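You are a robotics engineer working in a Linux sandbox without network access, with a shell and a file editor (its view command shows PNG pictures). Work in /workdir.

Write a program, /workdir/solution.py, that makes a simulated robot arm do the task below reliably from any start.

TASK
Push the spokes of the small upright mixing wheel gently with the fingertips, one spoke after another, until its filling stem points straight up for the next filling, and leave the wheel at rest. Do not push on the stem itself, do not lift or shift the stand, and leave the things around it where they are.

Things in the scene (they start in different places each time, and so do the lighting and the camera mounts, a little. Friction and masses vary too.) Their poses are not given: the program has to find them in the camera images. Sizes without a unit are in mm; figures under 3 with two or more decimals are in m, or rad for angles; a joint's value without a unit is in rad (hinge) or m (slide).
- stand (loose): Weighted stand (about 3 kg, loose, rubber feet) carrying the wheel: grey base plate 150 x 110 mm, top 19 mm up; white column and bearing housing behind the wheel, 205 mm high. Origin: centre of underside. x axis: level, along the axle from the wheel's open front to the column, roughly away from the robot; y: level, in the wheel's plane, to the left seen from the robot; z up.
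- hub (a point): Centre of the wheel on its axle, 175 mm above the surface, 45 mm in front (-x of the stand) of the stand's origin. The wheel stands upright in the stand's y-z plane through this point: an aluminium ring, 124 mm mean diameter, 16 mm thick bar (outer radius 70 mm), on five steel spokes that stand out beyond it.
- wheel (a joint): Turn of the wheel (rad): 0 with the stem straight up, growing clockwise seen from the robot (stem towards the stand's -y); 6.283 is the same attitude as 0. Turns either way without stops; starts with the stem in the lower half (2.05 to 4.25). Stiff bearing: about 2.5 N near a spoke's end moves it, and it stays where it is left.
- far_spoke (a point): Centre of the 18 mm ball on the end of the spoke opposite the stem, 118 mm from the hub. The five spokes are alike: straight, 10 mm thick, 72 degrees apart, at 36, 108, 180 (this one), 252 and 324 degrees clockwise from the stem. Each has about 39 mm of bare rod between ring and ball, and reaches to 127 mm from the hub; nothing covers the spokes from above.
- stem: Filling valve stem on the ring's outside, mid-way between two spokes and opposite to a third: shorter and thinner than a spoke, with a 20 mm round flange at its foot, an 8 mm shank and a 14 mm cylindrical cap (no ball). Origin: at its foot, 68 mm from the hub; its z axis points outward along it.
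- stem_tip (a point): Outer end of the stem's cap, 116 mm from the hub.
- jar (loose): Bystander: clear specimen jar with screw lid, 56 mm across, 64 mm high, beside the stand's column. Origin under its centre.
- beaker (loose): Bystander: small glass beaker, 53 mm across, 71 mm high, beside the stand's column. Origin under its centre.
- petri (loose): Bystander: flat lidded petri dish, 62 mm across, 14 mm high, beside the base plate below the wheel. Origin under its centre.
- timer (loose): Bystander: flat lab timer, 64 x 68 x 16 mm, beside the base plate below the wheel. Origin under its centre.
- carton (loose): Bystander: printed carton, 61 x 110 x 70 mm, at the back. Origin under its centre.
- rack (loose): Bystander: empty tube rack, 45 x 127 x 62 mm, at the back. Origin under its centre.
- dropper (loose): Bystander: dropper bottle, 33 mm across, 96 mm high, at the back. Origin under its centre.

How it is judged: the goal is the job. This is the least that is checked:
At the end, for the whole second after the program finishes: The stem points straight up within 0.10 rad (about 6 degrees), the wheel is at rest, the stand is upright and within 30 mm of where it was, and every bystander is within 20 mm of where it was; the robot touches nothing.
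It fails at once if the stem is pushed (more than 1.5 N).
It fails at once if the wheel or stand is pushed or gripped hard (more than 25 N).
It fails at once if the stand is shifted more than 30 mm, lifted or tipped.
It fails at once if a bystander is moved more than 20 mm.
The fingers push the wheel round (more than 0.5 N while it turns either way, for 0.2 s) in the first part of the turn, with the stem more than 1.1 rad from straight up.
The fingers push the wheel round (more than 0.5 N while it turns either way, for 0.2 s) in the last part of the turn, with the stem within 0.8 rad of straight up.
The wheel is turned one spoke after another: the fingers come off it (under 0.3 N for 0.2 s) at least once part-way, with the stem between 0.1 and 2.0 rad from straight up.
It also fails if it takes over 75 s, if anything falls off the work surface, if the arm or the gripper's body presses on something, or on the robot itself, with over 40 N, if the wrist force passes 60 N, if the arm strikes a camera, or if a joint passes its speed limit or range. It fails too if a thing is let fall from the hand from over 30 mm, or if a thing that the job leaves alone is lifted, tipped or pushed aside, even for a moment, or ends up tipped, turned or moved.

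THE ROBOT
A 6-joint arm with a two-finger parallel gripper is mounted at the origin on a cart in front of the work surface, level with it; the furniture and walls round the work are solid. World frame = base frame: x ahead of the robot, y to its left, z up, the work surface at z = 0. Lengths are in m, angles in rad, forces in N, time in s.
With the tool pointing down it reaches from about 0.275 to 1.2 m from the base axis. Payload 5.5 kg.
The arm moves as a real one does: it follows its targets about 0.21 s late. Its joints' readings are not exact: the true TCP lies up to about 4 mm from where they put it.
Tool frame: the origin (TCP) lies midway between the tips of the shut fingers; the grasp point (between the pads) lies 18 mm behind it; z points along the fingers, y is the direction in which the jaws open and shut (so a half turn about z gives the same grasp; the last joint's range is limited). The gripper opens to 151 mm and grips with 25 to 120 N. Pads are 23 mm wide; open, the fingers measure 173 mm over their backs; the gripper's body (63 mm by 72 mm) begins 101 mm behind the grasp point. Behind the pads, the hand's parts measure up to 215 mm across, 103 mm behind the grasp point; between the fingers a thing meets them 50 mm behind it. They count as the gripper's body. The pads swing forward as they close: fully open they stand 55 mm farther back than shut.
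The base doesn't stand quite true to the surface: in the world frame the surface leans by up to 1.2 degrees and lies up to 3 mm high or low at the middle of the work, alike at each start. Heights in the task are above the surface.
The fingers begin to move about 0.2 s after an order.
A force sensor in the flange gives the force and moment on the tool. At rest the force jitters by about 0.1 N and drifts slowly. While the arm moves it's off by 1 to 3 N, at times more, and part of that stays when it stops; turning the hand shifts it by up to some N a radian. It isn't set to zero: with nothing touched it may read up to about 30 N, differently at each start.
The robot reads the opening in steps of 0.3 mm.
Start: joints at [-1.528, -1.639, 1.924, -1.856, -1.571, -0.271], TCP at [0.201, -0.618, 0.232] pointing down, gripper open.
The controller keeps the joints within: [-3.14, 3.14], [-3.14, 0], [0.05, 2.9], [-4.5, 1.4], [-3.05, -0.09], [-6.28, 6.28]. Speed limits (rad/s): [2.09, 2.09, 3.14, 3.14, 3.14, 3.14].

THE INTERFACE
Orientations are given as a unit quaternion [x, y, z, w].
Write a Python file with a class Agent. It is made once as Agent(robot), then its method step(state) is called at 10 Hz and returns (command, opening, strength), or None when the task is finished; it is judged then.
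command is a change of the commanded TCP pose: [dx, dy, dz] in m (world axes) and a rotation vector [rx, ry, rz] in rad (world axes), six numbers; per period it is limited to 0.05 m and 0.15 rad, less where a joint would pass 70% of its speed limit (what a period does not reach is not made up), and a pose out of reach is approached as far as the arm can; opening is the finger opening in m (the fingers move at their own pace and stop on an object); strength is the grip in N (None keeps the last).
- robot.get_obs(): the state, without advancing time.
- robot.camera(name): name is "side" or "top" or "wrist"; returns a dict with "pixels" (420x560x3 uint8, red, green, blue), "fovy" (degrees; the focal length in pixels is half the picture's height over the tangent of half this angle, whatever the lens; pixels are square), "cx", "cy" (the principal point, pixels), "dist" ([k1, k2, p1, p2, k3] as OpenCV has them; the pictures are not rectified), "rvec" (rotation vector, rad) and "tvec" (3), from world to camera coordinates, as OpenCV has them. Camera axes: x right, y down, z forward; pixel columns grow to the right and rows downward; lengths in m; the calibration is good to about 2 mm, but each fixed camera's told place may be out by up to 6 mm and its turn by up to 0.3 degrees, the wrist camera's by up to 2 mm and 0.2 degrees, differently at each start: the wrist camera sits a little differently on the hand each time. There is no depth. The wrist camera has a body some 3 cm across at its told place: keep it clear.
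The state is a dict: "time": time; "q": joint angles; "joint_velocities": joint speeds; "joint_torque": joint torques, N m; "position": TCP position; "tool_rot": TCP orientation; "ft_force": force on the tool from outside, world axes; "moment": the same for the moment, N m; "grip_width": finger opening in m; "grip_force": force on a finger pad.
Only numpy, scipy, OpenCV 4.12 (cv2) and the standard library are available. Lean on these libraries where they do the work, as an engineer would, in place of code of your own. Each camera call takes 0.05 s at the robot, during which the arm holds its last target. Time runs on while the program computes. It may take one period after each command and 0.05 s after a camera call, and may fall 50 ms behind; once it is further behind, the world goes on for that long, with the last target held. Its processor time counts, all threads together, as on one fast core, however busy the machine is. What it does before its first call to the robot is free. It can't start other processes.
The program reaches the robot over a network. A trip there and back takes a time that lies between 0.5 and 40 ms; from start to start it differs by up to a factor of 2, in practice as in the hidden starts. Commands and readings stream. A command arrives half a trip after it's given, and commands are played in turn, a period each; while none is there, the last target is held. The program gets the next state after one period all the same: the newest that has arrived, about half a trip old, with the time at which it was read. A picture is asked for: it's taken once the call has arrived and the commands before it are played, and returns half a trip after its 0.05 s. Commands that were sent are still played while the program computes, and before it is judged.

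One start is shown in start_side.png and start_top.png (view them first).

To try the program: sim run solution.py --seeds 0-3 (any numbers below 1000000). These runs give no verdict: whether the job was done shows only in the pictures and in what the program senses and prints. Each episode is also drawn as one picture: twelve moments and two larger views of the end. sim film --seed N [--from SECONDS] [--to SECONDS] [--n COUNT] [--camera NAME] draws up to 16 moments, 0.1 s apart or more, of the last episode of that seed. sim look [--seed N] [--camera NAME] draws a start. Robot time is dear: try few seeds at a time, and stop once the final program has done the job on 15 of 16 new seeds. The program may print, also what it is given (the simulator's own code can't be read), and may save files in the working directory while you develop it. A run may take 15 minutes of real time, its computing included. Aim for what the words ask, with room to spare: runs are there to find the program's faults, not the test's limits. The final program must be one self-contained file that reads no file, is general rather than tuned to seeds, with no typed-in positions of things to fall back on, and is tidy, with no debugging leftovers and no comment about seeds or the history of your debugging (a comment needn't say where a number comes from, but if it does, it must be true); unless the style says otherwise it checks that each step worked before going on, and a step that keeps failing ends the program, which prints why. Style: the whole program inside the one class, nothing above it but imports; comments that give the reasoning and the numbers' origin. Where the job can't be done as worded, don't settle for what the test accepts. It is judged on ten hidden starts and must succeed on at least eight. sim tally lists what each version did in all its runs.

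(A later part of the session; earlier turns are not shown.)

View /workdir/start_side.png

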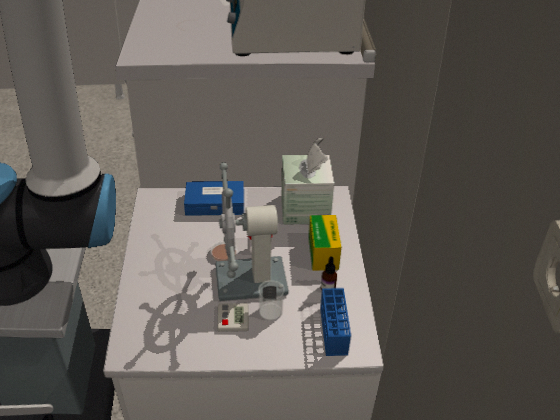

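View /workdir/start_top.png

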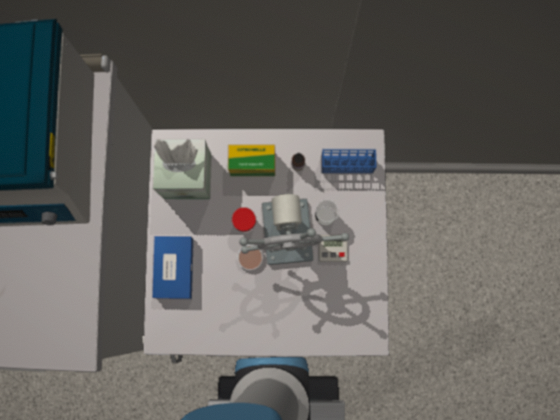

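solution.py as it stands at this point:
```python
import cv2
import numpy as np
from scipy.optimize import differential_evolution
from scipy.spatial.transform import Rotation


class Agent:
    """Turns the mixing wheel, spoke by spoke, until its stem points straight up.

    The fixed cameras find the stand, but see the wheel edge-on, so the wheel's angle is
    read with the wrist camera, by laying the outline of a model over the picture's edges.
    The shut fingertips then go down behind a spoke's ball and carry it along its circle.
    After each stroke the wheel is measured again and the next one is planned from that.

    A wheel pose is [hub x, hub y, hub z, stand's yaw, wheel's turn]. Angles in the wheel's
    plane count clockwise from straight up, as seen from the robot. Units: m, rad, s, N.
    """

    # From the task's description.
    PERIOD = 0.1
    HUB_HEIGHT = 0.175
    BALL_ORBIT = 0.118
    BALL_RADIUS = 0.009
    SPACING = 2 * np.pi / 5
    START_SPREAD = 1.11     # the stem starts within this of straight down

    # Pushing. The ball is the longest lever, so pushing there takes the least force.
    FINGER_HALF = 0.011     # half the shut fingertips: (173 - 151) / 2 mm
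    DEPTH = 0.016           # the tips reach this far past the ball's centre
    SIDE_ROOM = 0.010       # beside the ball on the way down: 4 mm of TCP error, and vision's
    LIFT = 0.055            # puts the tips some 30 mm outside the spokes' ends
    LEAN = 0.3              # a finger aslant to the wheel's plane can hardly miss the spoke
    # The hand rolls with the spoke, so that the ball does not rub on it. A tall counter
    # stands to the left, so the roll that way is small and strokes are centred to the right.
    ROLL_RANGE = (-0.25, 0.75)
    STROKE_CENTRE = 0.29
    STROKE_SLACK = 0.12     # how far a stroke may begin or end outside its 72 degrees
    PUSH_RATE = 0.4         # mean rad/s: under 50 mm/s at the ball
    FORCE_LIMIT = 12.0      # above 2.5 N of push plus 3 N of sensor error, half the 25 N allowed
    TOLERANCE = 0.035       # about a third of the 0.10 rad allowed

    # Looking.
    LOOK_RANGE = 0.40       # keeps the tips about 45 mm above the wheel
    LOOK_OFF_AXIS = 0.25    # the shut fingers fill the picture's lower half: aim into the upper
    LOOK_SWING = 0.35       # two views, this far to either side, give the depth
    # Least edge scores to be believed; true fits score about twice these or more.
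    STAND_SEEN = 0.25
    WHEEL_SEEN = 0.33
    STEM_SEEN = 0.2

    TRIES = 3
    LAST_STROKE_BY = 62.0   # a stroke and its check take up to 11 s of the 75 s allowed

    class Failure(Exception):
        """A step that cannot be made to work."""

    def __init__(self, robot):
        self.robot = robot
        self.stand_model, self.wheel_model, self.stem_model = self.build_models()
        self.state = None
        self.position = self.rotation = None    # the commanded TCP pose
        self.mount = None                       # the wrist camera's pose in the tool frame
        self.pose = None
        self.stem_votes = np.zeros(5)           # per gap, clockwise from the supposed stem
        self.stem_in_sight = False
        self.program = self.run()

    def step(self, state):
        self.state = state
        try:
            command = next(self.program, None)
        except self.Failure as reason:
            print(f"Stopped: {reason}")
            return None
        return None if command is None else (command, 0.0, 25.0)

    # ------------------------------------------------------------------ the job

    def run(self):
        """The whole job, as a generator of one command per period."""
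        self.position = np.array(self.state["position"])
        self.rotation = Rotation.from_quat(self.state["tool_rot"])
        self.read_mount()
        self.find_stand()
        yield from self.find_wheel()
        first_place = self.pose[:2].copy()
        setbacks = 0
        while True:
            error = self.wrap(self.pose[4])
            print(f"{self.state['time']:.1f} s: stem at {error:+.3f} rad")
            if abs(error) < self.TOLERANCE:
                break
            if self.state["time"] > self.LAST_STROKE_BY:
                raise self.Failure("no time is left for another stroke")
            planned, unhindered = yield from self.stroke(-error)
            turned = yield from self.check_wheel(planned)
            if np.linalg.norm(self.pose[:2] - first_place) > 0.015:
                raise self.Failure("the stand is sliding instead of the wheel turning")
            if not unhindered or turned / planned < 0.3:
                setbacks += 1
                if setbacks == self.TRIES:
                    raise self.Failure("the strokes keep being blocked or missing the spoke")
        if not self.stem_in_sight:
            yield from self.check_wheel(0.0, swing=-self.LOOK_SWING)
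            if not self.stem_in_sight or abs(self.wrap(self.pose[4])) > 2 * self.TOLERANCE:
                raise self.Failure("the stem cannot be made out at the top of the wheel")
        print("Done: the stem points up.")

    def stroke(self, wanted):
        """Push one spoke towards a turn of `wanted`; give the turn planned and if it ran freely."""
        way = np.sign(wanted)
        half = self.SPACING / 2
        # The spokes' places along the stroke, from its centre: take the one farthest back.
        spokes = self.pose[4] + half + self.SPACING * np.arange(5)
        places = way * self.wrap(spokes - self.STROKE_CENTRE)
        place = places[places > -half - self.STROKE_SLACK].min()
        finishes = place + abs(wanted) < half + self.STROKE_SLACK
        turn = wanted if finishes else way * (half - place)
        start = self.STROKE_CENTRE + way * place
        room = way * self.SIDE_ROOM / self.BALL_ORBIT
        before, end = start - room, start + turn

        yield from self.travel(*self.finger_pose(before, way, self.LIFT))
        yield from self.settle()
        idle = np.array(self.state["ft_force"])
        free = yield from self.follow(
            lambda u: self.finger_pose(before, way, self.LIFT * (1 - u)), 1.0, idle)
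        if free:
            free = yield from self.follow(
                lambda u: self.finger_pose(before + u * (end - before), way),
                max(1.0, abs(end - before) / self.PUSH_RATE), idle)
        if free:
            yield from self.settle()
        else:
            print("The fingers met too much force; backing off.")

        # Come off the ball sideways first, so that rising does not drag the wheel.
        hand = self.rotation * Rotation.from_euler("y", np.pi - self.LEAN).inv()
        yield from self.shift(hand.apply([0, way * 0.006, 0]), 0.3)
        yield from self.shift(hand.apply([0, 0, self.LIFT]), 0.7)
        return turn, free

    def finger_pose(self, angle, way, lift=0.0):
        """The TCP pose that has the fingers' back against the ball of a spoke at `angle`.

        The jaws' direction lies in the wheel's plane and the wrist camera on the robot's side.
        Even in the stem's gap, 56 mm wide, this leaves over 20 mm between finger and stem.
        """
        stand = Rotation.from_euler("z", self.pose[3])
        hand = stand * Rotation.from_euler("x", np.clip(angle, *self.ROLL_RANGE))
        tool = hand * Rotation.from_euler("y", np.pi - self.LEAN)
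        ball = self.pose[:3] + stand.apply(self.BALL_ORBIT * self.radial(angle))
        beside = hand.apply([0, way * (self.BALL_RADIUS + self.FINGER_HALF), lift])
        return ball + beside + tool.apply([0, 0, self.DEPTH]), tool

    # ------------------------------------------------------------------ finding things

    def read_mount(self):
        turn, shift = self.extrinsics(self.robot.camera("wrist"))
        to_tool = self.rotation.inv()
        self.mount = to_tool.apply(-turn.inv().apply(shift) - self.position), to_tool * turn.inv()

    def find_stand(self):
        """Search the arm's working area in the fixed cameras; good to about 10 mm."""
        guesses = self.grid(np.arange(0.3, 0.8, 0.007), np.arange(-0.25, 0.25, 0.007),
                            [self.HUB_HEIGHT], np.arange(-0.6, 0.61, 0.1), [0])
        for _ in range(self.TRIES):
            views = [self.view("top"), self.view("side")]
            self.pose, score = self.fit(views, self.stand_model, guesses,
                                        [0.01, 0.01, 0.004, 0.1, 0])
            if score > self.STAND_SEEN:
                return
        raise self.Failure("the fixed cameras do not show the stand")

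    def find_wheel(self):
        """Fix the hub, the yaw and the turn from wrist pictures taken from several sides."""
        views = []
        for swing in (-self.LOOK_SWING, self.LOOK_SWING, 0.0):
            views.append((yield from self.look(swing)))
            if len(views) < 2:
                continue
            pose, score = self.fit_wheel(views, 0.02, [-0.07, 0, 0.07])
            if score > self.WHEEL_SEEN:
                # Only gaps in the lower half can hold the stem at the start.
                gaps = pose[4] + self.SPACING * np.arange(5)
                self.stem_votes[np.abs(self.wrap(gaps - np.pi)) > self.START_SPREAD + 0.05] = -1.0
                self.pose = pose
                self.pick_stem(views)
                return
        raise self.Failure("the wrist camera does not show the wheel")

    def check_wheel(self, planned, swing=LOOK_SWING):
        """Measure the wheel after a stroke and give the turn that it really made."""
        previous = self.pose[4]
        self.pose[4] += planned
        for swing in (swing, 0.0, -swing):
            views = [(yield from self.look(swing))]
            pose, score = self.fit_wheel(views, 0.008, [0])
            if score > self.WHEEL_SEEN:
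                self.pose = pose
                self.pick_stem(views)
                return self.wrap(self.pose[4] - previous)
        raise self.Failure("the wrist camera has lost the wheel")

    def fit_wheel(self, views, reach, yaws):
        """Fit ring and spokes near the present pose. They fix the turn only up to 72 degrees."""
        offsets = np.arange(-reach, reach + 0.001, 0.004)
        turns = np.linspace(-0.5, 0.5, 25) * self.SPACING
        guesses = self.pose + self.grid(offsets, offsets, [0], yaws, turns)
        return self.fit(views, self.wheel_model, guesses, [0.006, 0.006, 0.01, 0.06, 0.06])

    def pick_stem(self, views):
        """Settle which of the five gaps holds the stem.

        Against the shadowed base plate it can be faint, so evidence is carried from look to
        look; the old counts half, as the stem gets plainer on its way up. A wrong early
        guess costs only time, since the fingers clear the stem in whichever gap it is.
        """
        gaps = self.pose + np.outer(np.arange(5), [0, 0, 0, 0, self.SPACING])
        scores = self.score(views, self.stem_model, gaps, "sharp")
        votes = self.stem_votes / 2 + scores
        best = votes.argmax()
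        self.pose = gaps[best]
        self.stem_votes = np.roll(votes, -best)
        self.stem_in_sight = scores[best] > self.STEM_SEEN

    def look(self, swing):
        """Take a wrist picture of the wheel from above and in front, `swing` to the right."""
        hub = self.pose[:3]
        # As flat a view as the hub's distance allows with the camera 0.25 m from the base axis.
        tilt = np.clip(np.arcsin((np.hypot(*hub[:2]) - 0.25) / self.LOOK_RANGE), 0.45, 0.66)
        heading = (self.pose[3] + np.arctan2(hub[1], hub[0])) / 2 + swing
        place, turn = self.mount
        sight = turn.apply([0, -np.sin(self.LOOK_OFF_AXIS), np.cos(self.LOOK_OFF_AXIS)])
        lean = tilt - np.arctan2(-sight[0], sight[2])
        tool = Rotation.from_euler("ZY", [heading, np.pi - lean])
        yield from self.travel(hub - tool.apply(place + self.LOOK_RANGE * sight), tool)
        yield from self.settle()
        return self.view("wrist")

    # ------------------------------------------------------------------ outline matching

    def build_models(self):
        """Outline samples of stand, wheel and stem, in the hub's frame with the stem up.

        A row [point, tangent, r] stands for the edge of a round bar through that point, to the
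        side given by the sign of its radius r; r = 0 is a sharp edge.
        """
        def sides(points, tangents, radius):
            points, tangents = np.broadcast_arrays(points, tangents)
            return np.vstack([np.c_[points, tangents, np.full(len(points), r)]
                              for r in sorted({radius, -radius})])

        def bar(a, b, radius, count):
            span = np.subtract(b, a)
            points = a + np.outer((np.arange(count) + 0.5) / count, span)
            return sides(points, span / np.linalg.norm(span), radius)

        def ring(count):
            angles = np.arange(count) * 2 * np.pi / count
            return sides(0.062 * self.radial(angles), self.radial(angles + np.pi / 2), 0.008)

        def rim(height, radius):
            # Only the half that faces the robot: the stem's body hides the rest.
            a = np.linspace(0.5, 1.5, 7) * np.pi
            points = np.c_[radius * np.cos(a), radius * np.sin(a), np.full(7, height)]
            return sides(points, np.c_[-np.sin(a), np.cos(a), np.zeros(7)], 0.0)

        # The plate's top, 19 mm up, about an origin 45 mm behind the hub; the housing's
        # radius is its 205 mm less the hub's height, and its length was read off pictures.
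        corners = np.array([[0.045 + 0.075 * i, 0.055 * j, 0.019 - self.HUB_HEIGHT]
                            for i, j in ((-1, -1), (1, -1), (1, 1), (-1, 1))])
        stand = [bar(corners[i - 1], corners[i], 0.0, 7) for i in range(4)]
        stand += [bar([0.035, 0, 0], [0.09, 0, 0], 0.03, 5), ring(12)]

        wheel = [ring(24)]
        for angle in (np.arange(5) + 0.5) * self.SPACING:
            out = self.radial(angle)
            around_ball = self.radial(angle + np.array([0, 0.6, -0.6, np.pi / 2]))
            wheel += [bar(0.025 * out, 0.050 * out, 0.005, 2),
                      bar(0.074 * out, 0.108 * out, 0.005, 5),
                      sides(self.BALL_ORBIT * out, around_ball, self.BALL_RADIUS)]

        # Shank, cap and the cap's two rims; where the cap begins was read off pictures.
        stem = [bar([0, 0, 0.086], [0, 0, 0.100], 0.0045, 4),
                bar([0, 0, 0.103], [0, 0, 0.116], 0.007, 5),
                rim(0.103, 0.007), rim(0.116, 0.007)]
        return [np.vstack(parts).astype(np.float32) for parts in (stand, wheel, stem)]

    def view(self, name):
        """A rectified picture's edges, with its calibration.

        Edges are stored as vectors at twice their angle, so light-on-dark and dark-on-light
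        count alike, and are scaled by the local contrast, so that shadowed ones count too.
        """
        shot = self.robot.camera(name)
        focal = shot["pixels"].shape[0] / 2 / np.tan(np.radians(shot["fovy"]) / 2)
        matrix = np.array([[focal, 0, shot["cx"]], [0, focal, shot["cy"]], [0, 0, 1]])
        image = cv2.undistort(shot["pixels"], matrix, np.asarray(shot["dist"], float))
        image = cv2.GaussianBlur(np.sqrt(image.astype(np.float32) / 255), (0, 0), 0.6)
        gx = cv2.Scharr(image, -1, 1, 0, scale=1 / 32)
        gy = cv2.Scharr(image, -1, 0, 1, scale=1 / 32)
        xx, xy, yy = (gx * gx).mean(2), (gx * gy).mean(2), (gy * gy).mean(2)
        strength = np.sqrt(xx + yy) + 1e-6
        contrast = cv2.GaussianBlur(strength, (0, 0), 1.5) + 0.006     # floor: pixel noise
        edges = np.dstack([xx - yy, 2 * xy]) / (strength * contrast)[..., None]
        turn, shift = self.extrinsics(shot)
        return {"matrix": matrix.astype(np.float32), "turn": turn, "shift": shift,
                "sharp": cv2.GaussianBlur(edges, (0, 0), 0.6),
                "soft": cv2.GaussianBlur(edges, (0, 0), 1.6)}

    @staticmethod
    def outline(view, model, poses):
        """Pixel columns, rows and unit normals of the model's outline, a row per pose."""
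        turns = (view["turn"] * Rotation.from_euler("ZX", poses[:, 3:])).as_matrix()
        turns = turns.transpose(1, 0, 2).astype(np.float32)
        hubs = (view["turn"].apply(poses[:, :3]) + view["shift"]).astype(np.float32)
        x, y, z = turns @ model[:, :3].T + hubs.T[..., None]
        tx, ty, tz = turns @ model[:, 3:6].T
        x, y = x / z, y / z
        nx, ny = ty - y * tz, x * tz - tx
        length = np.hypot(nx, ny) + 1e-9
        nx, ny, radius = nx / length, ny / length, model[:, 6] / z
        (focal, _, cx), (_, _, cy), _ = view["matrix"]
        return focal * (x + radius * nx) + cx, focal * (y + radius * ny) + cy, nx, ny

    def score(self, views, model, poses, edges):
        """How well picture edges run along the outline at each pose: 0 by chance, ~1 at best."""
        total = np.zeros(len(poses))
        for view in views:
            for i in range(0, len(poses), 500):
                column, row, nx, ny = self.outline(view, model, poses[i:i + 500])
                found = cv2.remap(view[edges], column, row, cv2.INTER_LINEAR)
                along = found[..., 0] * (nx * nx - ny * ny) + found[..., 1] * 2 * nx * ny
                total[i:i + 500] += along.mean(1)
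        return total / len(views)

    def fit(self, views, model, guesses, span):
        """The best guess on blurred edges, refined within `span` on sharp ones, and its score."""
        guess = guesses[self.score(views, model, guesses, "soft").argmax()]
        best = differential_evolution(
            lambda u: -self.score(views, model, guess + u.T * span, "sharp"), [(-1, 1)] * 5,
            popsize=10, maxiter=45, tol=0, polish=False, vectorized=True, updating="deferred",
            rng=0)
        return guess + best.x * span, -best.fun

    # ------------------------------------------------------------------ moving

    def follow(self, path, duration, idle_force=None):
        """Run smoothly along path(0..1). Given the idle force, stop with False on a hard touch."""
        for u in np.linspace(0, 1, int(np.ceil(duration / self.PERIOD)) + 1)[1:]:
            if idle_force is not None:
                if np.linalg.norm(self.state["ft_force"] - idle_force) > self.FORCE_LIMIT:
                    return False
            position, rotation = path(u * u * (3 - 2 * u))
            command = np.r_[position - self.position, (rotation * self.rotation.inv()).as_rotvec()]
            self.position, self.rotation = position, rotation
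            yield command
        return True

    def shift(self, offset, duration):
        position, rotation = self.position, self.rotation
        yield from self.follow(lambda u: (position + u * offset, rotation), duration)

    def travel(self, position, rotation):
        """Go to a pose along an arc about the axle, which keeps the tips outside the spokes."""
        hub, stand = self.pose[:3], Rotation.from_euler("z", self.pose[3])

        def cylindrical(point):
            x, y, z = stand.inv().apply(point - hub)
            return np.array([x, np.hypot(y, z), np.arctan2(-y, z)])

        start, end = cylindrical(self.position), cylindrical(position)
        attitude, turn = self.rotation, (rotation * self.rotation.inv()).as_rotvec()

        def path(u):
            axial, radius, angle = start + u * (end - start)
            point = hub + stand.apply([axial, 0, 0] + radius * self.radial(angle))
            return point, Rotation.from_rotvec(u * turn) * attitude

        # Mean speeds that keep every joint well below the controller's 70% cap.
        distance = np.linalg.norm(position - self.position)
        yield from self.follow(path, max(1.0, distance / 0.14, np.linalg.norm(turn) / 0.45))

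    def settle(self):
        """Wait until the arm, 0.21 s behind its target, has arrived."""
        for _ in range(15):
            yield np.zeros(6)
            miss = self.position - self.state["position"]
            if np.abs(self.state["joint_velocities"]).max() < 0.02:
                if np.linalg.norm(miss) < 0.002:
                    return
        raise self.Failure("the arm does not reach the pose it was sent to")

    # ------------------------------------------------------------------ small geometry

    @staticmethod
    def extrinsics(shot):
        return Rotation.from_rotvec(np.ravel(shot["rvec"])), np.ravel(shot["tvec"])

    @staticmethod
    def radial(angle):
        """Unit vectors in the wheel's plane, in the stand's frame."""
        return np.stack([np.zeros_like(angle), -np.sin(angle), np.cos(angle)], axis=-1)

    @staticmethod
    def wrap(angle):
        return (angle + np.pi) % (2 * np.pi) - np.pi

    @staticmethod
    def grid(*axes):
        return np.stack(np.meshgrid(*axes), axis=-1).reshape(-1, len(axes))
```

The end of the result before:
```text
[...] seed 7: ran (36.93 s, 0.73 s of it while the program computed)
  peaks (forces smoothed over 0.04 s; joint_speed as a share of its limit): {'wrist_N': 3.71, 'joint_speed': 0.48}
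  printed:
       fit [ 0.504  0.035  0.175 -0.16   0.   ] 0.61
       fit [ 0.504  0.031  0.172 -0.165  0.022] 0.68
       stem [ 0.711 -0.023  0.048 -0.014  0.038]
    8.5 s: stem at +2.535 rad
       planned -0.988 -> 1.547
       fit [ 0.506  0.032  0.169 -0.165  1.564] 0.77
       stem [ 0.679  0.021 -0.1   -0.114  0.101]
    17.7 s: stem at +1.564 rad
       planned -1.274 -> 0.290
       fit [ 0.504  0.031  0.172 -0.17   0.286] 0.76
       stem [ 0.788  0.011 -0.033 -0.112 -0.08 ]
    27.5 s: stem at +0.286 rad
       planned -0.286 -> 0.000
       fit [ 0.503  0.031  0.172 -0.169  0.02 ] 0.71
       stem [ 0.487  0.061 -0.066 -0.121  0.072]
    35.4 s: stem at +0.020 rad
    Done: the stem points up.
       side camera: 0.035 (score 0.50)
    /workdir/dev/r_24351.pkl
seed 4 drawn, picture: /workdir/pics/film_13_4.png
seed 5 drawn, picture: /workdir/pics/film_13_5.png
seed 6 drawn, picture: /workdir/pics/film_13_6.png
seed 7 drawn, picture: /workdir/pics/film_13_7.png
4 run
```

```bash
cd /workdir; python3 - <<'E'
s=open('solution.py').read()
def rep(a,b):
    global s
    assert s.count(a)==1,a
    s=s.replace(a,b)
i=s.index("        setbacks = 0\n");j=s.index("    def stroke")
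s=s[:i]+'''        setbacks = 0
        while True:
            error = self.wrap(self.pose[4])
            print(f"{self.state['time']:.1f} s: stem at {error:+.3f} rad")
            if abs(error) < self.TOLERANCE and self.stem_in_sight:
                print("Done: the stem points up.")
                return
            if self.state["time"] > self.LAST_STROKE_BY:
                raise self.Failure("no time is left for another stroke")
            if abs(error) < self.TOLERANCE:
                yield from self.check_wheel(0.0, swing=-self.LOOK_SWING)
                trouble = None if self.stem_in_sight else "the stem cannot be made out"
            else:
                pushed, trouble = yield from self.stroke(-error)
                turned = yield from self.check_wheel(pushed)
                if not trouble and turned / pushed < 0.3:
                    trouble = "the wheel did not follow the fingers"
            if np.linalg.norm(self.pose[:2] - first_place) > 0.015:
                raise self.Failure("the stand is sliding instead of the wheel turning")
            if trouble:
                print(f"Setback: {trouble}")
                setbacks += 1
                if setbacks == self.TRIES:
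                    raise self.Failure(f"too many setbacks; last, {trouble}")

'''+s[j:]
rep('give the turn planned and if it ran freely."""','give the turn pushed and any trouble met."""')
i=s.index("        free = yield from self.follow(\n            lambda u: self.finger_pose(before, way, self.LIFT *");j=s.index("    def finger_pose")
s=s[:i]+'''        lowered = yield from self.follow(
            lambda u: self.finger_pose(before, way, self.LIFT * (1 - u)), 1.2, idle)
        if lowered < 1:
            yield from self.withdraw([0, 0, self.LIFT * lowered], 0.5)
            return 0.0, "the fingers met something on the way down"

        pushed = yield from self.follow(
            lambda u: self.finger_pose(before + u * (end - before), way),
            max(1.0, abs(end - before) / self.PUSH_RATE), idle)
        if pushed == 1:
            yield from self.settle()
        # Come off the ball sideways first, so that rising does not drag the wheel.
        yield from self.withdraw([0, way * 0.006, 0], 0.3)
        yield from self.withdraw([0, 0, self.LIFT], 0.9)
        return turn * pushed, None if pushed == 1 else "the wheel took too much force"

'''+s[j:]
i=s.index("    def follow");j=s.index("    def travel")
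s=s[:i]+'''    def follow(self, path, duration, idle_force=None):
        """Run smoothly along path(0..1) and give how far it got.

        Given the idle force, it stops early at a hard touch.
        """
        reached = 0.0
        for u in np.linspace(0, 1, int(np.ceil(duration / self.PERIOD)) + 1)[1:]:
            if idle_force is not None:
                if np.linalg.norm(self.state["ft_force"] - idle_force) > self.FORCE_LIMIT:
                    break
            reached = u * u * (3 - 2 * u)
            position, rotation = path(reached)
            command = np.r_[position - self.position, (rotation * self.rotation.inv()).as_rotvec()]
            self.position, self.rotation = position, rotation
            yield command
        return reached

    def withdraw(self, offset, duration):
        """Move straight by `offset`: y across the finger, z up along it, in the wheel's plane."""
        position, tool = self.position, self.rotation
        offset = (tool * Rotation.from_euler("y", np.pi - self.LEAN).inv()).apply(offset)
        yield from self.follow(lambda u: (position + u * offset, tool), duration)

'''+s[j:]
i=s.index("    def settle");j=s.index("    # ------------------------------------------------------------------ small")
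s=s[:i]+'''    def settle(self):
        """Wait for the arm, 0.21 s behind its target, and make up what the controller cut off."""
        for _ in range(self.TRIES):
            for _ in range(15):
                yield np.zeros(6)
                if np.abs(self.state["joint_velocities"]).max() < 0.02:
                    break
            actual = Rotation.from_quat(self.state["tool_rot"])
            miss = np.r_[self.position - self.state["position"],
                         (self.rotation * actual.inv()).as_rotvec()]
            if np.linalg.norm(miss[:3]) < 0.002 and np.linalg.norm(miss[3:]) < 0.02:
                return
            for _ in range(5):
                yield miss / 5
        raise self.Failure("the arm does not reach the pose it was sent to")

'''+s[j:]
rep("PUSH_RATE = 0.4         # mean rad/s: under 50 mm/s at the ball","PUSH_RATE = 0.33        # mean rad/s: about 40 mm/s at the ball")
rep("LAST_STROKE_BY = 62.0   # a stroke and its check take up to 11 s","LAST_STROKE_BY = 62.0   # a stroke and its check take up to 12 s")
rep("# Least edge scores to be believed; true fits score about twice these or more.","# Least edge scores to be believed: roughly half of what true fits score.")
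rep("STEM_SEEN = 0.2\n","STEM_SEEN = 0.25\n")
open('solution.py','w').write(s)
E
cd dev; python3 k3.py | cut -c1-45 | head -4
cat > t2.py <<'E'
import sys;sys.path.insert(0,'..')
from solution import *
import pickle,glob
np.set_printoptions(precision=4,suppress=True,linewidth=200)
class Rb:
    def camera(s,n): return s.c
r=Rb();a=Agent(r)
def V(c): r.c=c;return a.view('')
o=[]
for f in sorted(glob.glob('r_*.pkl')):
    S,L,F=pickle.load(open(f,'rb'));i,p=F[-1];v=V(S[i][1]);bad=[]
    for d in ([.04,0],[0,.04],[-.03,-.03],[0,.1]):
        a.pose=p+np.r_[d,0,0,0];bad.append(a.fit_wheel([v],.008,[0])[1])
    G=a.grid(np.arange(0.3,0.8,0.007),np.arange(-0.25,0.25,0.007),[.175],np.arange(-0.6,0.61,0.1),[0]);T=[V(S[1][1]),V(S[2][1])]
    s=a.score(T,a.stand_model,G,'soft');far=np.linalg.norm(G[:,:2]-p[:2],axis=1)>.025
    print(f,'false wheel',np.array(bad),'stand soft best/false',s.max().round(2),s[far].max().round(2),'false stand',round(a.fit(T,a.stand_model,G[far],[.01,.01,.004,.1,0])[1],2))
    if S[-1][0]=='side':
        A,B=S[2][1]['pixels'],S[-1][1]['pixels'];o.append(cv2.resize(np.clip(cv2.absdiff(A,B).astype(int)*4,0,255).astype('uint8')[150:370,160:380],None,fx=2,fy=2))
cv2.imwrite('v.png',np.hstack(o))
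E
python3 t2.py
```

View /workdir/dev/v.png

```text
[ 0.43 -0.09  0.17 -0.35  3.13] t 43 v 0.45 [
[ 0.43 -0.09  0.17 -0.35  3.16] t 37 v 0.56 [
[ 0.43 -0.09  0.17  0.35  3.13] t 41 v 0.34 [
[ 0.43 -0.09  0.17  0.35  3.16] t 35 v 0.39 [
r_103435.pkl false wheel [0.1756 0.1634 0.1345 0.1875] stand soft best/false 0.31 0.26 false stand 0.38
r_18880.pkl false wheel [0.1391 0.2197 0.1661 0.172 ] stand soft best/false 0.43 0.24 false stand 0.33
r_24351.pkl false wheel [0.1483 0.2365 0.1825 0.1276] stand soft best/false 0.41 0.26 false stand 0.35
r_3446.pkl false wheel [0.0968 0.2007 0.1656 0.1471] stand soft best/false 0.35 0.25 false stand 0.36
r_41094.pkl false wheel [0.225  0.218  0.1617 0.194 ] stand soft best/false 0.41 0.29 false stand 0.47
r_44141.pkl false wheel [0.1393 0.1535 0.1185 0.1636] stand soft best/false 0.4 0.28 false stand 0.39
```

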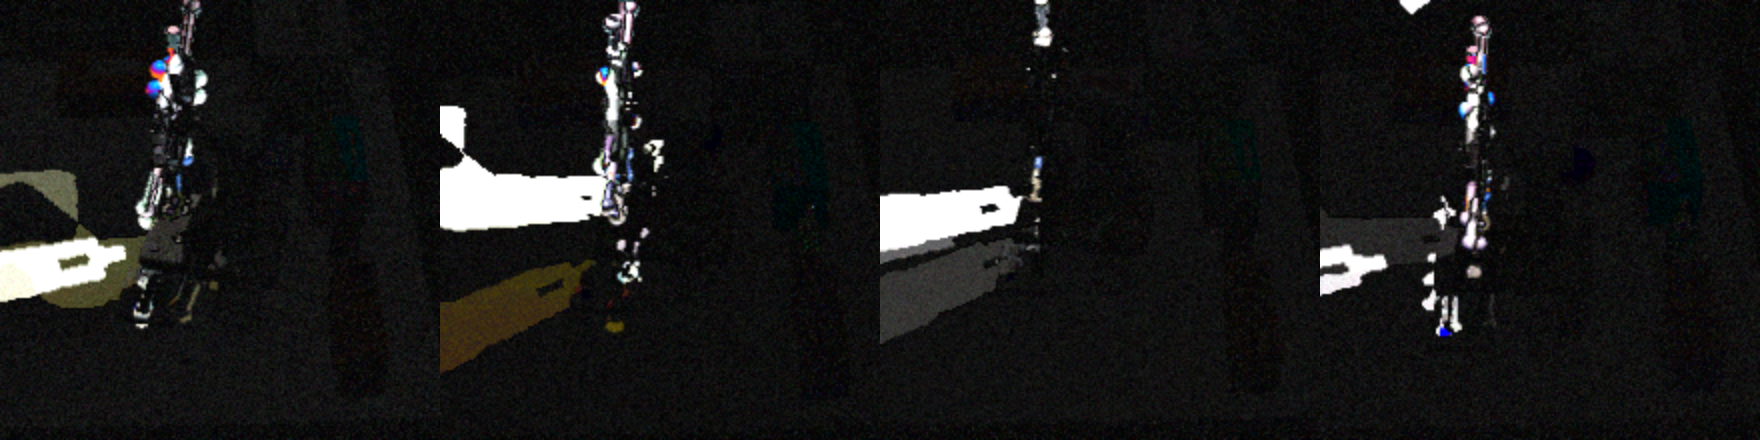

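```bash
cd /workdir; python3 - <<'E'
s=open('solution.py').read()
def rep(a,b):
    global s
    assert s.count(a)==1,a
    s=s.replace(a,b)
i=s.index("    def fit(self");j=s.index("    # ------------------------------------------------------------------ moving")
s=s[:i]+'''    def fit(self, views, model, guesses, span, places=1):
        """Give the best pose and its score.

        Guesses are ranked on blurred edges; the best one at each of several `places`, 20 mm
        or more apart, is refined within `span` on sharp edges, which tell true from false better.
        """
        ranks = self.score(views, model, guesses, "soft")
        fits = []
        for _ in range(places):
            guess = guesses[ranks.argmax()]
            ranks[np.linalg.norm(guesses[:, :2] - guess[:2], axis=1) < 0.02] = -np.inf
            best = differential_evolution(
                lambda u: -self.score(views, model, guess + u.T * span, "sharp"), [(-1, 1)] * 5,
                popsize=10, maxiter=45, tol=0, polish=False, vectorized=True,
                updating="deferred", rng=0)
            fits.append((guess + best.x * span, -best.fun))
        return max(fits, key=lambda fit: fit[1])

'''+s[j:]
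rep("[0.01, 0.01, 0.004, 0.1, 0])","[0.01, 0.01, 0.004, 0.1, 0], places=5)")
rep("self.fit_wheel(views, 0.02, [-0.07, 0, 0.07])","self.fit_wheel(views, 0.036, [-0.07, 0, 0.07])")
rep("0.03, 5), ring(12)]","0.03, 7), ring(16)]")
rep("STAND_SEEN = 0.25","STAND_SEEN = 0.3")
open('solution.py','w').write(s)
E
cd dev; cat > t3.py <<'E'
import sys;sys.path.insert(0,'..')
from solution import *
import pickle,glob,time
np.set_printoptions(precision=3,suppress=True,linewidth=200)
class Rb:
    def camera(s,n): return s.D[n]
r=Rb()
for f in sorted(glob.glob('r_*.pkl'))+['s0.pkl','s1.pkl']:
    D=pickle.load(open(f,'rb'));r.D=D if f[0]=='s' else dict(top=D[0][1][1],side=D[0][2][1],w0=D[0][3][1],w2=D[0][4][1])
    a=Agent(r);t=time.process_time();a.find_stand();t=time.process_time()-t;T=[a.view('top'),a.view('side')];p=a.pose
    G=a.grid(np.arange(0.3,0.8,0.007),np.arange(-0.25,0.25,0.007),[.175],np.arange(-0.6,0.61,0.1),[0]);far=np.linalg.norm(G[:,:2]-p[:2],axis=1)>.035
    q,s=a.fit(T,a.stand_model,G[far],[.01,.01,.004,.1,0],4)
    a.pose=p+[.025,-.02,0,0,0];w,ws=a.fit_wheel([a.view('w0'),a.view('w2')],.036,[-.07,0,.07])
    print(f,p,a.score(T,a.stand_model,p[None],'sharp'),'runner-up',q[:2]-p[:2],round(s,2),'t',round(t,1),'| wheel from 32 mm off',w,round(ws,2))
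E
python3 t3.py
```

```text
r_103435.pkl [ 0.529 -0.008  0.171 -0.254  0.   ] [0.529] runner-up [0.011 0.064] 0.32 t 1.3 | wheel from 32 mm off [ 0.531 -0.011  0.169 -0.248 -0.159] 0.66
r_18880.pkl [ 0.518  0.022  0.178 -0.124  0.   ] [0.618] runner-up [0.003 0.026] 0.38 t 1.3 | wheel from 32 mm off [ 0.518  0.02   0.169 -0.138 -0.485] 0.71
r_24351.pkl [ 0.503  0.034  0.175 -0.154  0.   ] [0.575] runner-up [-0.009 -0.089] 0.36 t 1.2 | wheel from 32 mm off [ 0.504  0.031  0.172 -0.164  0.022] 0.68
r_3446.pkl [ 0.481 -0.034  0.173 -0.259  0.   ] [0.456] runner-up [-0.021 -0.078] 0.33 t 1.3 | wheel from 32 mm off [ 0.476 -0.035  0.173 -0.249  0.313] 0.65
r_41094.pkl [ 0.466 -0.059  0.171  0.06   0.   ] [0.653] runner-up [-0.002  0.03 ] 0.4 t 1.2 | wheel from 32 mm off [ 0.46  -0.057  0.17   0.047 -0.447] 0.78
r_44141.pkl [ 0.5   -0.041  0.179 -0.038  0.   ] [0.507] runner-up [-0.01  -0.078] 0.38 t 1.3 | wheel from 32 mm off [ 0.496 -0.038  0.172 -0.07  -0.326] 0.68
s0.pkl [ 0.508 -0.036  0.174 -0.312  0.   ] [0.496] runner-up [-0.025 -0.08 ] 0.33 t 1.4 | wheel from 32 mm off [ 0.507 -0.043  0.164 -0.279 -0.307] 0.13
s1.pkl [0.499 0.013 0.177 0.231 0.   ] [0.44] runner-up [-0.01   0.029] 0.38 t 2.5 | wheel from 32 mm off [ 0.496  0.017  0.173  0.272 -0.055] 0.64
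```

```bash
cd /workdir; sim run solution.py --seeds 100-107
```

```text
seed 100: ran (31.16 s, 1.18 s of it while the program computed)
  peaks (forces smoothed over 0.04 s; joint_speed as a share of its limit): {'wrist_N': 3.36, 'joint_speed': 0.51}
  printed:
    9.2 s: stem at -2.026 rad
    19.8 s: stem at -0.970 rad
    29.8 s: stem at +0.002 rad
    Done: the stem points up.
seed 101: ran (39.45 s, 0.91 s of it while the program computed)
  peaks (forces smoothed over 0.04 s; joint_speed as a share of its limit): {'wrist_N': 3.29, 'joint_speed': 0.58}
  printed:
    8.5 s: stem at -3.104 rad
    18.0 s: stem at -2.220 rad
    28.5 s: stem at -0.959 rad
    38.1 s: stem at +0.006 rad
    Done: the stem points up.
seed 102: ran (30.76 s, 1.03 s of it while the program computed)
  peaks (forces smoothed over 0.04 s; joint_speed as a share of its limit): {'wrist_N': 3.36, 'joint_speed': 0.62}
  printed:
    8.8 s: stem at -2.198 rad
    19.7 s: stem at -0.945 rad
    29.4 s: stem at +0.025 rad
    Done: the stem points up.
seed 103: ran (37.88 s, 0.92 s of it while the program computed)
  peaks (forces smoothed over 0.04 s; joint_speed as a share of its limit): {'wrist_N': 3.5, 'joint_speed': 0.49}
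  printed:
    8.3 s: stem at +2.505 rad
    18.1 s: stem at +1.546 rad
    28.4 s: stem at +0.285 rad
    36.5 s: stem at +0.018 rad
    Done: the stem points up.
seed 104: ran (40.47 s, 1.03 s of it while the program computed)
  peaks (forces smoothed over 0.04 s; joint_speed as a share of its limit): {'wrist_N': 3.42, 'joint_speed': 0.51}
  printed:
    8.6 s: stem at -2.984 rad
    18.1 s: stem at -2.218 rad
    29.1 s: stem at -0.954 rad
    39.1 s: stem at +0.006 rad
    Done: the stem points up.
seed 105: ran (39.03 s, 0.92 s of it while the program computed)
  peaks (forces smoothed over 0.04 s; joint_speed as a share of its limit): {'wrist_N': 3.46, 'joint_speed': 0.62}
  printed:
    8.6 s: stem at -2.599 rad
    17.1 s: stem at -2.218 rad
    27.9 s: stem at -0.953 rad
    37.6 s: stem at +0.004 rad
    Done: the stem points up.
seed 106: ran (37.23 s, 0.92 s of it while the program computed)
  peaks (forces smoothed over 0.04 s; joint_speed as a share of its limit): {'wrist_N': 3.45, 'joint_speed': 0.47}
  printed:
    8.6 s: stem at +2.160 rad
    17.1 s: stem at +1.554 rad
    27.6 s: stem at +0.296 rad
    35.8 s: stem at +0.030 rad
    Done: the stem points up.
seed 107: ran (39.04 s, 1.14 s of it while the program computed)
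  peaks (forces smoothed over 0.04 s; joint_speed as a share of its limit): {'wrist_N': 3.48, 'joint_speed': 0.55}
  printed:
    8.4 s: stem at +2.702 rad
    18.9 s: stem at +1.554 rad
    29.4 s: stem at +0.289 rad
    37.7 s: stem at +0.032 rad
    Done: the stem points up.
seed 100 drawn, picture: /workdir/pics/film_21_100.png
seed 101 drawn, picture: /workdir/pics/film_21_101.png
seed 102 drawn, picture: /workdir/pics/film_21_102.png
seed 103 drawn, picture: /workdir/pics/film_21_103.png
seed 104 drawn, picture: /workdir/pics/film_21_104.png
seed 105 drawn, picture: /workdir/pics/film_21_105.png
seed 106 drawn, picture: /workdir/pics/film_21_106.png
seed 107 drawn, picture: /workdir/pics/film_21_107.png
8 run
```

```bash
cd /workdir; sim run solution.py --seeds 108-115; sim tally; python3 -c "
import cv2,numpy as np,glob
o=[]
for s in range(100,116):
    im=cv2.imread(glob.glob(f'pics/film_*_{s}.png')[0]);c=im[675:935,130:500].copy();cv2.putText(c,str(s),(5,250),0,.7,(0,255,255),2);o.append(c)
cv2.imwrite('dev/v.png',np.vstack([np.hstack(o[i:i+4]) for i in range(0,16,4)]))"
```

View /workdir/dev/v.png

```text
seed 108: ran (38.65 s, 1.45 s of it while the program computed)
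  peaks (forces smoothed over 0.04 s; joint_speed as a share of its limit): {'wrist_N': 3.36, 'joint_speed': 0.46}
  printed:
    8.9 s: stem at +2.223 rad
    18.1 s: stem at +1.558 rad
    28.8 s: stem at +0.289 rad
    37.3 s: stem at +0.027 rad
    Done: the stem points up.
seed 109: ran (40.31 s, 1.4 s of it while the program computed)
  peaks (forces smoothed over 0.04 s; joint_speed as a share of its limit): {'wrist_N': 3.44, 'joint_speed': 0.62}
  printed:
    9.0 s: stem at -3.017 rad
    18.4 s: stem at -2.218 rad
    29.1 s: stem at -0.960 rad
    38.9 s: stem at +0.004 rad
    Done: the stem points up.
seed 110: ran (38.48 s, 1.04 s of it while the program computed)
  peaks (forces smoothed over 0.04 s; joint_speed as a share of its limit): {'wrist_N': 3.37, 'joint_speed': 0.55}
  printed:
    8.5 s: stem at -2.388 rad
    16.9 s: stem at -2.219 rad
    27.4 s: stem at -0.958 rad
    37.1 s: stem at +0.006 rad
    Done: the stem points up.
seed 111: ran (30.01 s, 0.73 s of it while the program computed)
  peaks (forces smoothed over 0.04 s; joint_speed as a share of its limit): {'wrist_N': 3.5, 'joint_speed': 0.66}
  printed:
    8.2 s: stem at -2.338 rad
    19.3 s: stem at -0.941 rad
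    28.6 s: stem at +0.005 rad
    Done: the stem points up.
seed 112: ran (39.19 s, 1.05 s of it while the program computed)
  peaks (forces smoothed over 0.04 s; joint_speed as a share of its limit): {'wrist_N': 3.36, 'joint_speed': 0.44}
  printed:
    8.8 s: stem at +2.304 rad
    18.3 s: stem at +1.551 rad
    29.2 s: stem at +0.292 rad
    37.8 s: stem at +0.015 rad
    Done: the stem points up.
seed 113: ran (30.11 s, 0.88 s of it while the program computed)
  peaks (forces smoothed over 0.04 s; joint_speed as a share of its limit): {'wrist_N': 3.56, 'joint_speed': 0.64}
  printed:
    8.3 s: stem at -2.331 rad
    19.3 s: stem at -0.938 rad
    28.7 s: stem at +0.014 rad
    Done: the stem points up.
seed 114: ran (39.18 s, 0.92 s of it while the program computed)
  peaks (forces smoothed over 0.04 s; joint_speed as a share of its limit): {'wrist_N': 3.31, 'joint_speed': 0.62}
  printed:
    8.4 s: stem at -3.121 rad
    17.9 s: stem at -2.208 rad
    28.3 s: stem at -0.945 rad
    37.8 s: stem at +0.019 rad
    Done: the stem points up.
seed 115: ran (62.59 s, 1.1 s of it while the program computed)
  peaks (forces smoothed over 0.04 s; joint_speed as a share of its limit): {'wrist_N': 3.62, 'joint_speed': 0.53}
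  printed:
    8.3 s: stem at +2.559 rad
    18.4 s: stem at +1.552 rad
    28.8 s: stem at +0.283 rad
    37.1 s: stem at +0.037 rad
    Setback: the wheel did not follow the fingers
    45.1 s: stem at +0.037 rad
    Setback: the wheel did not follow the fingers
    53.1 s: stem at +0.036 rad
    Setback: the wheel did not follow the fingers
    Stopped: too many setbacks; last, the wheel did not follow the fingers
seed 108 drawn, picture: /workdir/pics/film_29_108.png
seed 109 drawn, picture: /workdir/pics/film_29_109.png
seed 110 drawn, picture: /workdir/pics/film_29_110.png
seed 111 drawn, picture: /workdir/pics/film_29_111.png
seed 112 drawn, picture: /workdir/pics/film_29_112.png
seed 113 drawn, picture: /workdir/pics/film_29_113.png
seed 114 drawn, picture: /workdir/pics/film_29_114.png
seed 115 drawn, picture: /workdir/pics/film_29_115.png
8 run
version 1, dev/p0.py: 1 runs, on seeds 0; peak wrist force 0 N, highest fall 0 mm, largest shift of a thing to be left alone 0 mm
version 2, dev/p1.py: 1 runs, on seeds 0; peak wrist force 1 N, highest fall 0 mm, largest shift of a thing to be left alone 0 mm
version 3, dev/p1.py: 5 runs, on seeds 1-5; peak wrist force 1 N, highest fall 0 mm, largest shift of a thing to be left alone 0 mm
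version 4, dev/dbg.py: 2 runs, on seeds 2-3; peak wrist force 4 N, highest fall 0 mm, largest shift of a thing to be left alone 0 mm
version 5, dev/dbg.py: 4 runs, on seeds 4-7; peak wrist force 4 N, highest fall 0 mm, largest shift of a thing to be left alone 0 mm
version 6, solution.py as it stands: 16 runs, on seeds 100-115; peak wrist force 4 N, highest fall 0 mm, largest shift of a thing to be left alone 0 mm
```

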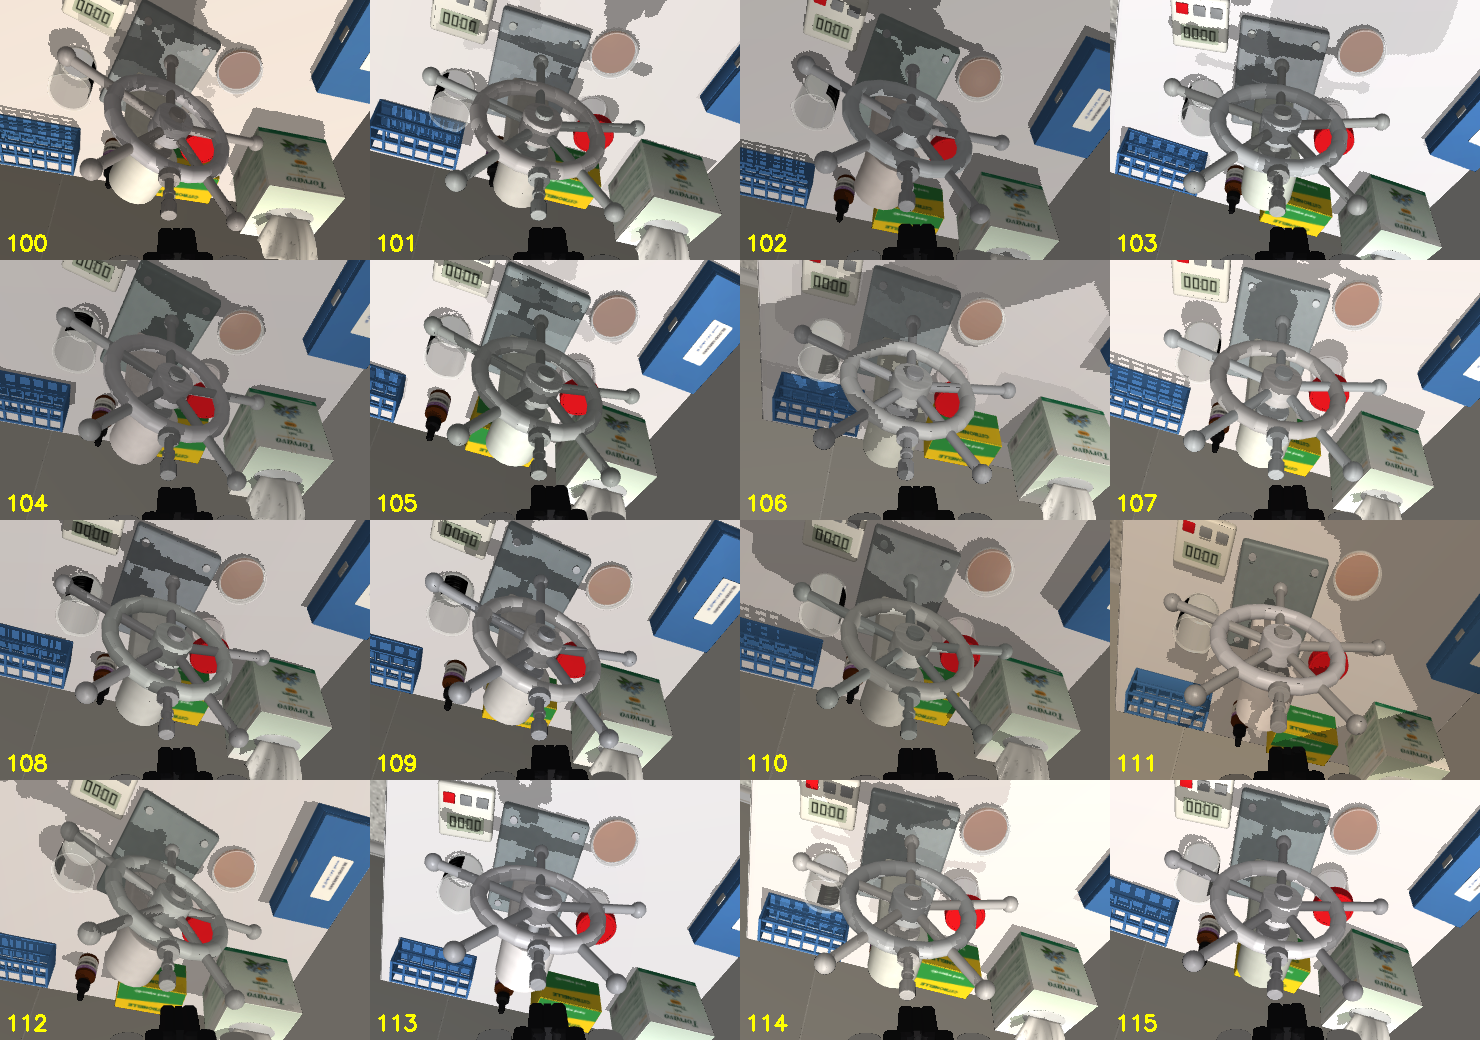

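```bash
cd /workdir; sed -n 1,150p solution.py; grep -n -i "seed\|open(\|pickle\|debug" solution.py; awk 'length>100' solution.py; wc -l solution.py
```

```text
import cv2
import numpy as np
from scipy.optimize import differential_evolution
from scipy.spatial.transform import Rotation


class Agent:
    """Turns the mixing wheel, spoke by spoke, until its stem points straight up.

    The fixed cameras find the stand, but see the wheel edge-on, so the wheel's angle is
    read with the wrist camera, by laying the outline of a model over the picture's edges.
    The shut fingertips then go down behind a spoke's ball and carry it along its circle.
    After each stroke the wheel is measured again and the next one is planned from that.

    A wheel pose is [hub x, hub y, hub z, stand's yaw, wheel's turn]. Angles in the wheel's
    plane count clockwise from straight up, as seen from the robot. Units: m, rad, s, N.
    """

    # From the task's description.
    PERIOD = 0.1
    HUB_HEIGHT = 0.175
    BALL_ORBIT = 0.118
    BALL_RADIUS = 0.009
    SPACING = 2 * np.pi / 5
    START_SPREAD = 1.11     # the stem starts within this of straight down

    # Pushing. The ball is the longest lever, so pushing there takes the least force.
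    FINGER_HALF = 0.011     # half the shut fingertips: (173 - 151) / 2 mm
    DEPTH = 0.016           # the tips reach this far past the ball's centre
    SIDE_ROOM = 0.010       # beside the ball on the way down: 4 mm of TCP error, and vision's
    LIFT = 0.055            # puts the tips some 30 mm outside the spokes' ends
    LEAN = 0.3              # a finger aslant to the wheel's plane can hardly miss the spoke
    # The hand rolls with the spoke, so that the ball does not rub on it. A tall counter
    # stands to the left, so the roll that way is small and strokes are centred to the right.
    ROLL_RANGE = (-0.25, 0.75)
    STROKE_CENTRE = 0.29
    STROKE_SLACK = 0.12     # how far a stroke may begin or end outside its 72 degrees
    PUSH_RATE = 0.33        # mean rad/s: about 40 mm/s at the ball
    FORCE_LIMIT = 12.0      # above 2.5 N of push plus 3 N of sensor error, half the 25 N allowed
    TOLERANCE = 0.035       # about a third of the 0.10 rad allowed

    # Looking.
    LOOK_RANGE = 0.40       # keeps the tips about 45 mm above the wheel
    LOOK_OFF_AXIS = 0.25    # the shut fingers fill the picture's lower half: aim into the upper
    LOOK_SWING = 0.35       # two views, this far to either side, give the depth
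    # Least edge scores to be believed: roughly half of what true fits score.
    STAND_SEEN = 0.3
    WHEEL_SEEN = 0.33
    STEM_SEEN = 0.25

    TRIES = 3
    LAST_STROKE_BY = 62.0   # a stroke and its check take up to 12 s of the 75 s allowed

    class Failure(Exception):
        """A step that cannot be made to work."""

    def __init__(self, robot):
        self.robot = robot
        self.stand_model, self.wheel_model, self.stem_model = self.build_models()
        self.state = None
        self.position = self.rotation = None    # the commanded TCP pose
        self.mount = None                       # the wrist camera's pose in the tool frame
        self.pose = None
        self.stem_votes = np.zeros(5)           # per gap, clockwise from the supposed stem
        self.stem_in_sight = False
        self.program = self.run()

    def step(self, state):
        self.state = state
        try:
            command = next(self.program, None)
        except self.Failure as reason:
            print(f"Stopped: {reason}")
            return None
        return None if command is None else (command, 0.0, 25.0)

    # ------------------------------------------------------------------ the job

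    def run(self):
        """The whole job, as a generator of one command per period."""
        self.position = np.array(self.state["position"])
        self.rotation = Rotation.from_quat(self.state["tool_rot"])
        self.read_mount()
        self.find_stand()
        yield from self.find_wheel()
        first_place = self.pose[:2].copy()
        setbacks = 0
        while True:
            error = self.wrap(self.pose[4])
            print(f"{self.state['time']:.1f} s: stem at {error:+.3f} rad")
            if abs(error) < self.TOLERANCE and self.stem_in_sight:
                print("Done: the stem points up.")
                return
            if self.state["time"] > self.LAST_STROKE_BY:
                raise self.Failure("no time is left for another stroke")
            if abs(error) < self.TOLERANCE:
                yield from self.check_wheel(0.0, swing=-self.LOOK_SWING)
                trouble = None if self.stem_in_sight else "the stem cannot be made out"
            else:
                pushed, trouble = yield from self.stroke(-error)
                turned = yield from self.check_wheel(pushed)
                if not trouble and turned / pushed < 0.3:
                    trouble = "the wheel did not follow the fingers"
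            if np.linalg.norm(self.pose[:2] - first_place) > 0.015:
                raise self.Failure("the stand is sliding instead of the wheel turning")
            if trouble:
                print(f"Setback: {trouble}")
                setbacks += 1
                if setbacks == self.TRIES:
                    raise self.Failure(f"too many setbacks; last, {trouble}")

    def stroke(self, wanted):
        """Push one spoke towards a turn of `wanted`; give the turn pushed and any trouble met."""
        way = np.sign(wanted)
        half = self.SPACING / 2
        # The spokes' places along the stroke, from its centre: take the one farthest back.
        spokes = self.pose[4] + half + self.SPACING * np.arange(5)
        places = way * self.wrap(spokes - self.STROKE_CENTRE)
        place = places[places > -half - self.STROKE_SLACK].min()
        finishes = place + abs(wanted) < half + self.STROKE_SLACK
        turn = wanted if finishes else way * (half - place)
        start = self.STROKE_CENTRE + way * place
        room = way * self.SIDE_ROOM / self.BALL_ORBIT
        before, end = start - room, start + turn

        yield from self.travel(*self.finger_pose(before, way, self.LIFT))
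        yield from self.settle()
        idle = np.array(self.state["ft_force"])
        lowered = yield from self.follow(
            lambda u: self.finger_pose(before, way, self.LIFT * (1 - u)), 1.2, idle)
        if lowered < 1:
            yield from self.withdraw([0, 0, self.LIFT * lowered], 0.5)
            return 0.0, "the fingers met something on the way down"

        pushed = yield from self.follow(
            lambda u: self.finger_pose(before + u * (end - before), way),
            max(1.0, abs(end - before) / self.PUSH_RATE), idle)
        if pushed == 1:
            yield from self.settle()
        # Come off the ball sideways first, so that rising does not drag the wheel.
        yield from self.withdraw([0, way * 0.006, 0], 0.3)
        yield from self.withdraw([0, 0, self.LIFT], 0.9)
        return turn * pushed, None if pushed == 1 else "the wheel took too much force"

    def finger_pose(self, angle, way, lift=0.0):
        """The TCP pose that has the fingers' back against the ball of a spoke at `angle`.

        The jaws' direction lies in the wheel's plane and the wrist camera on the robot's side.
        Even in the stem's gap, 56 mm wide, this leaves over 20 mm between finger and stem.
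        """
436 solution.py
```

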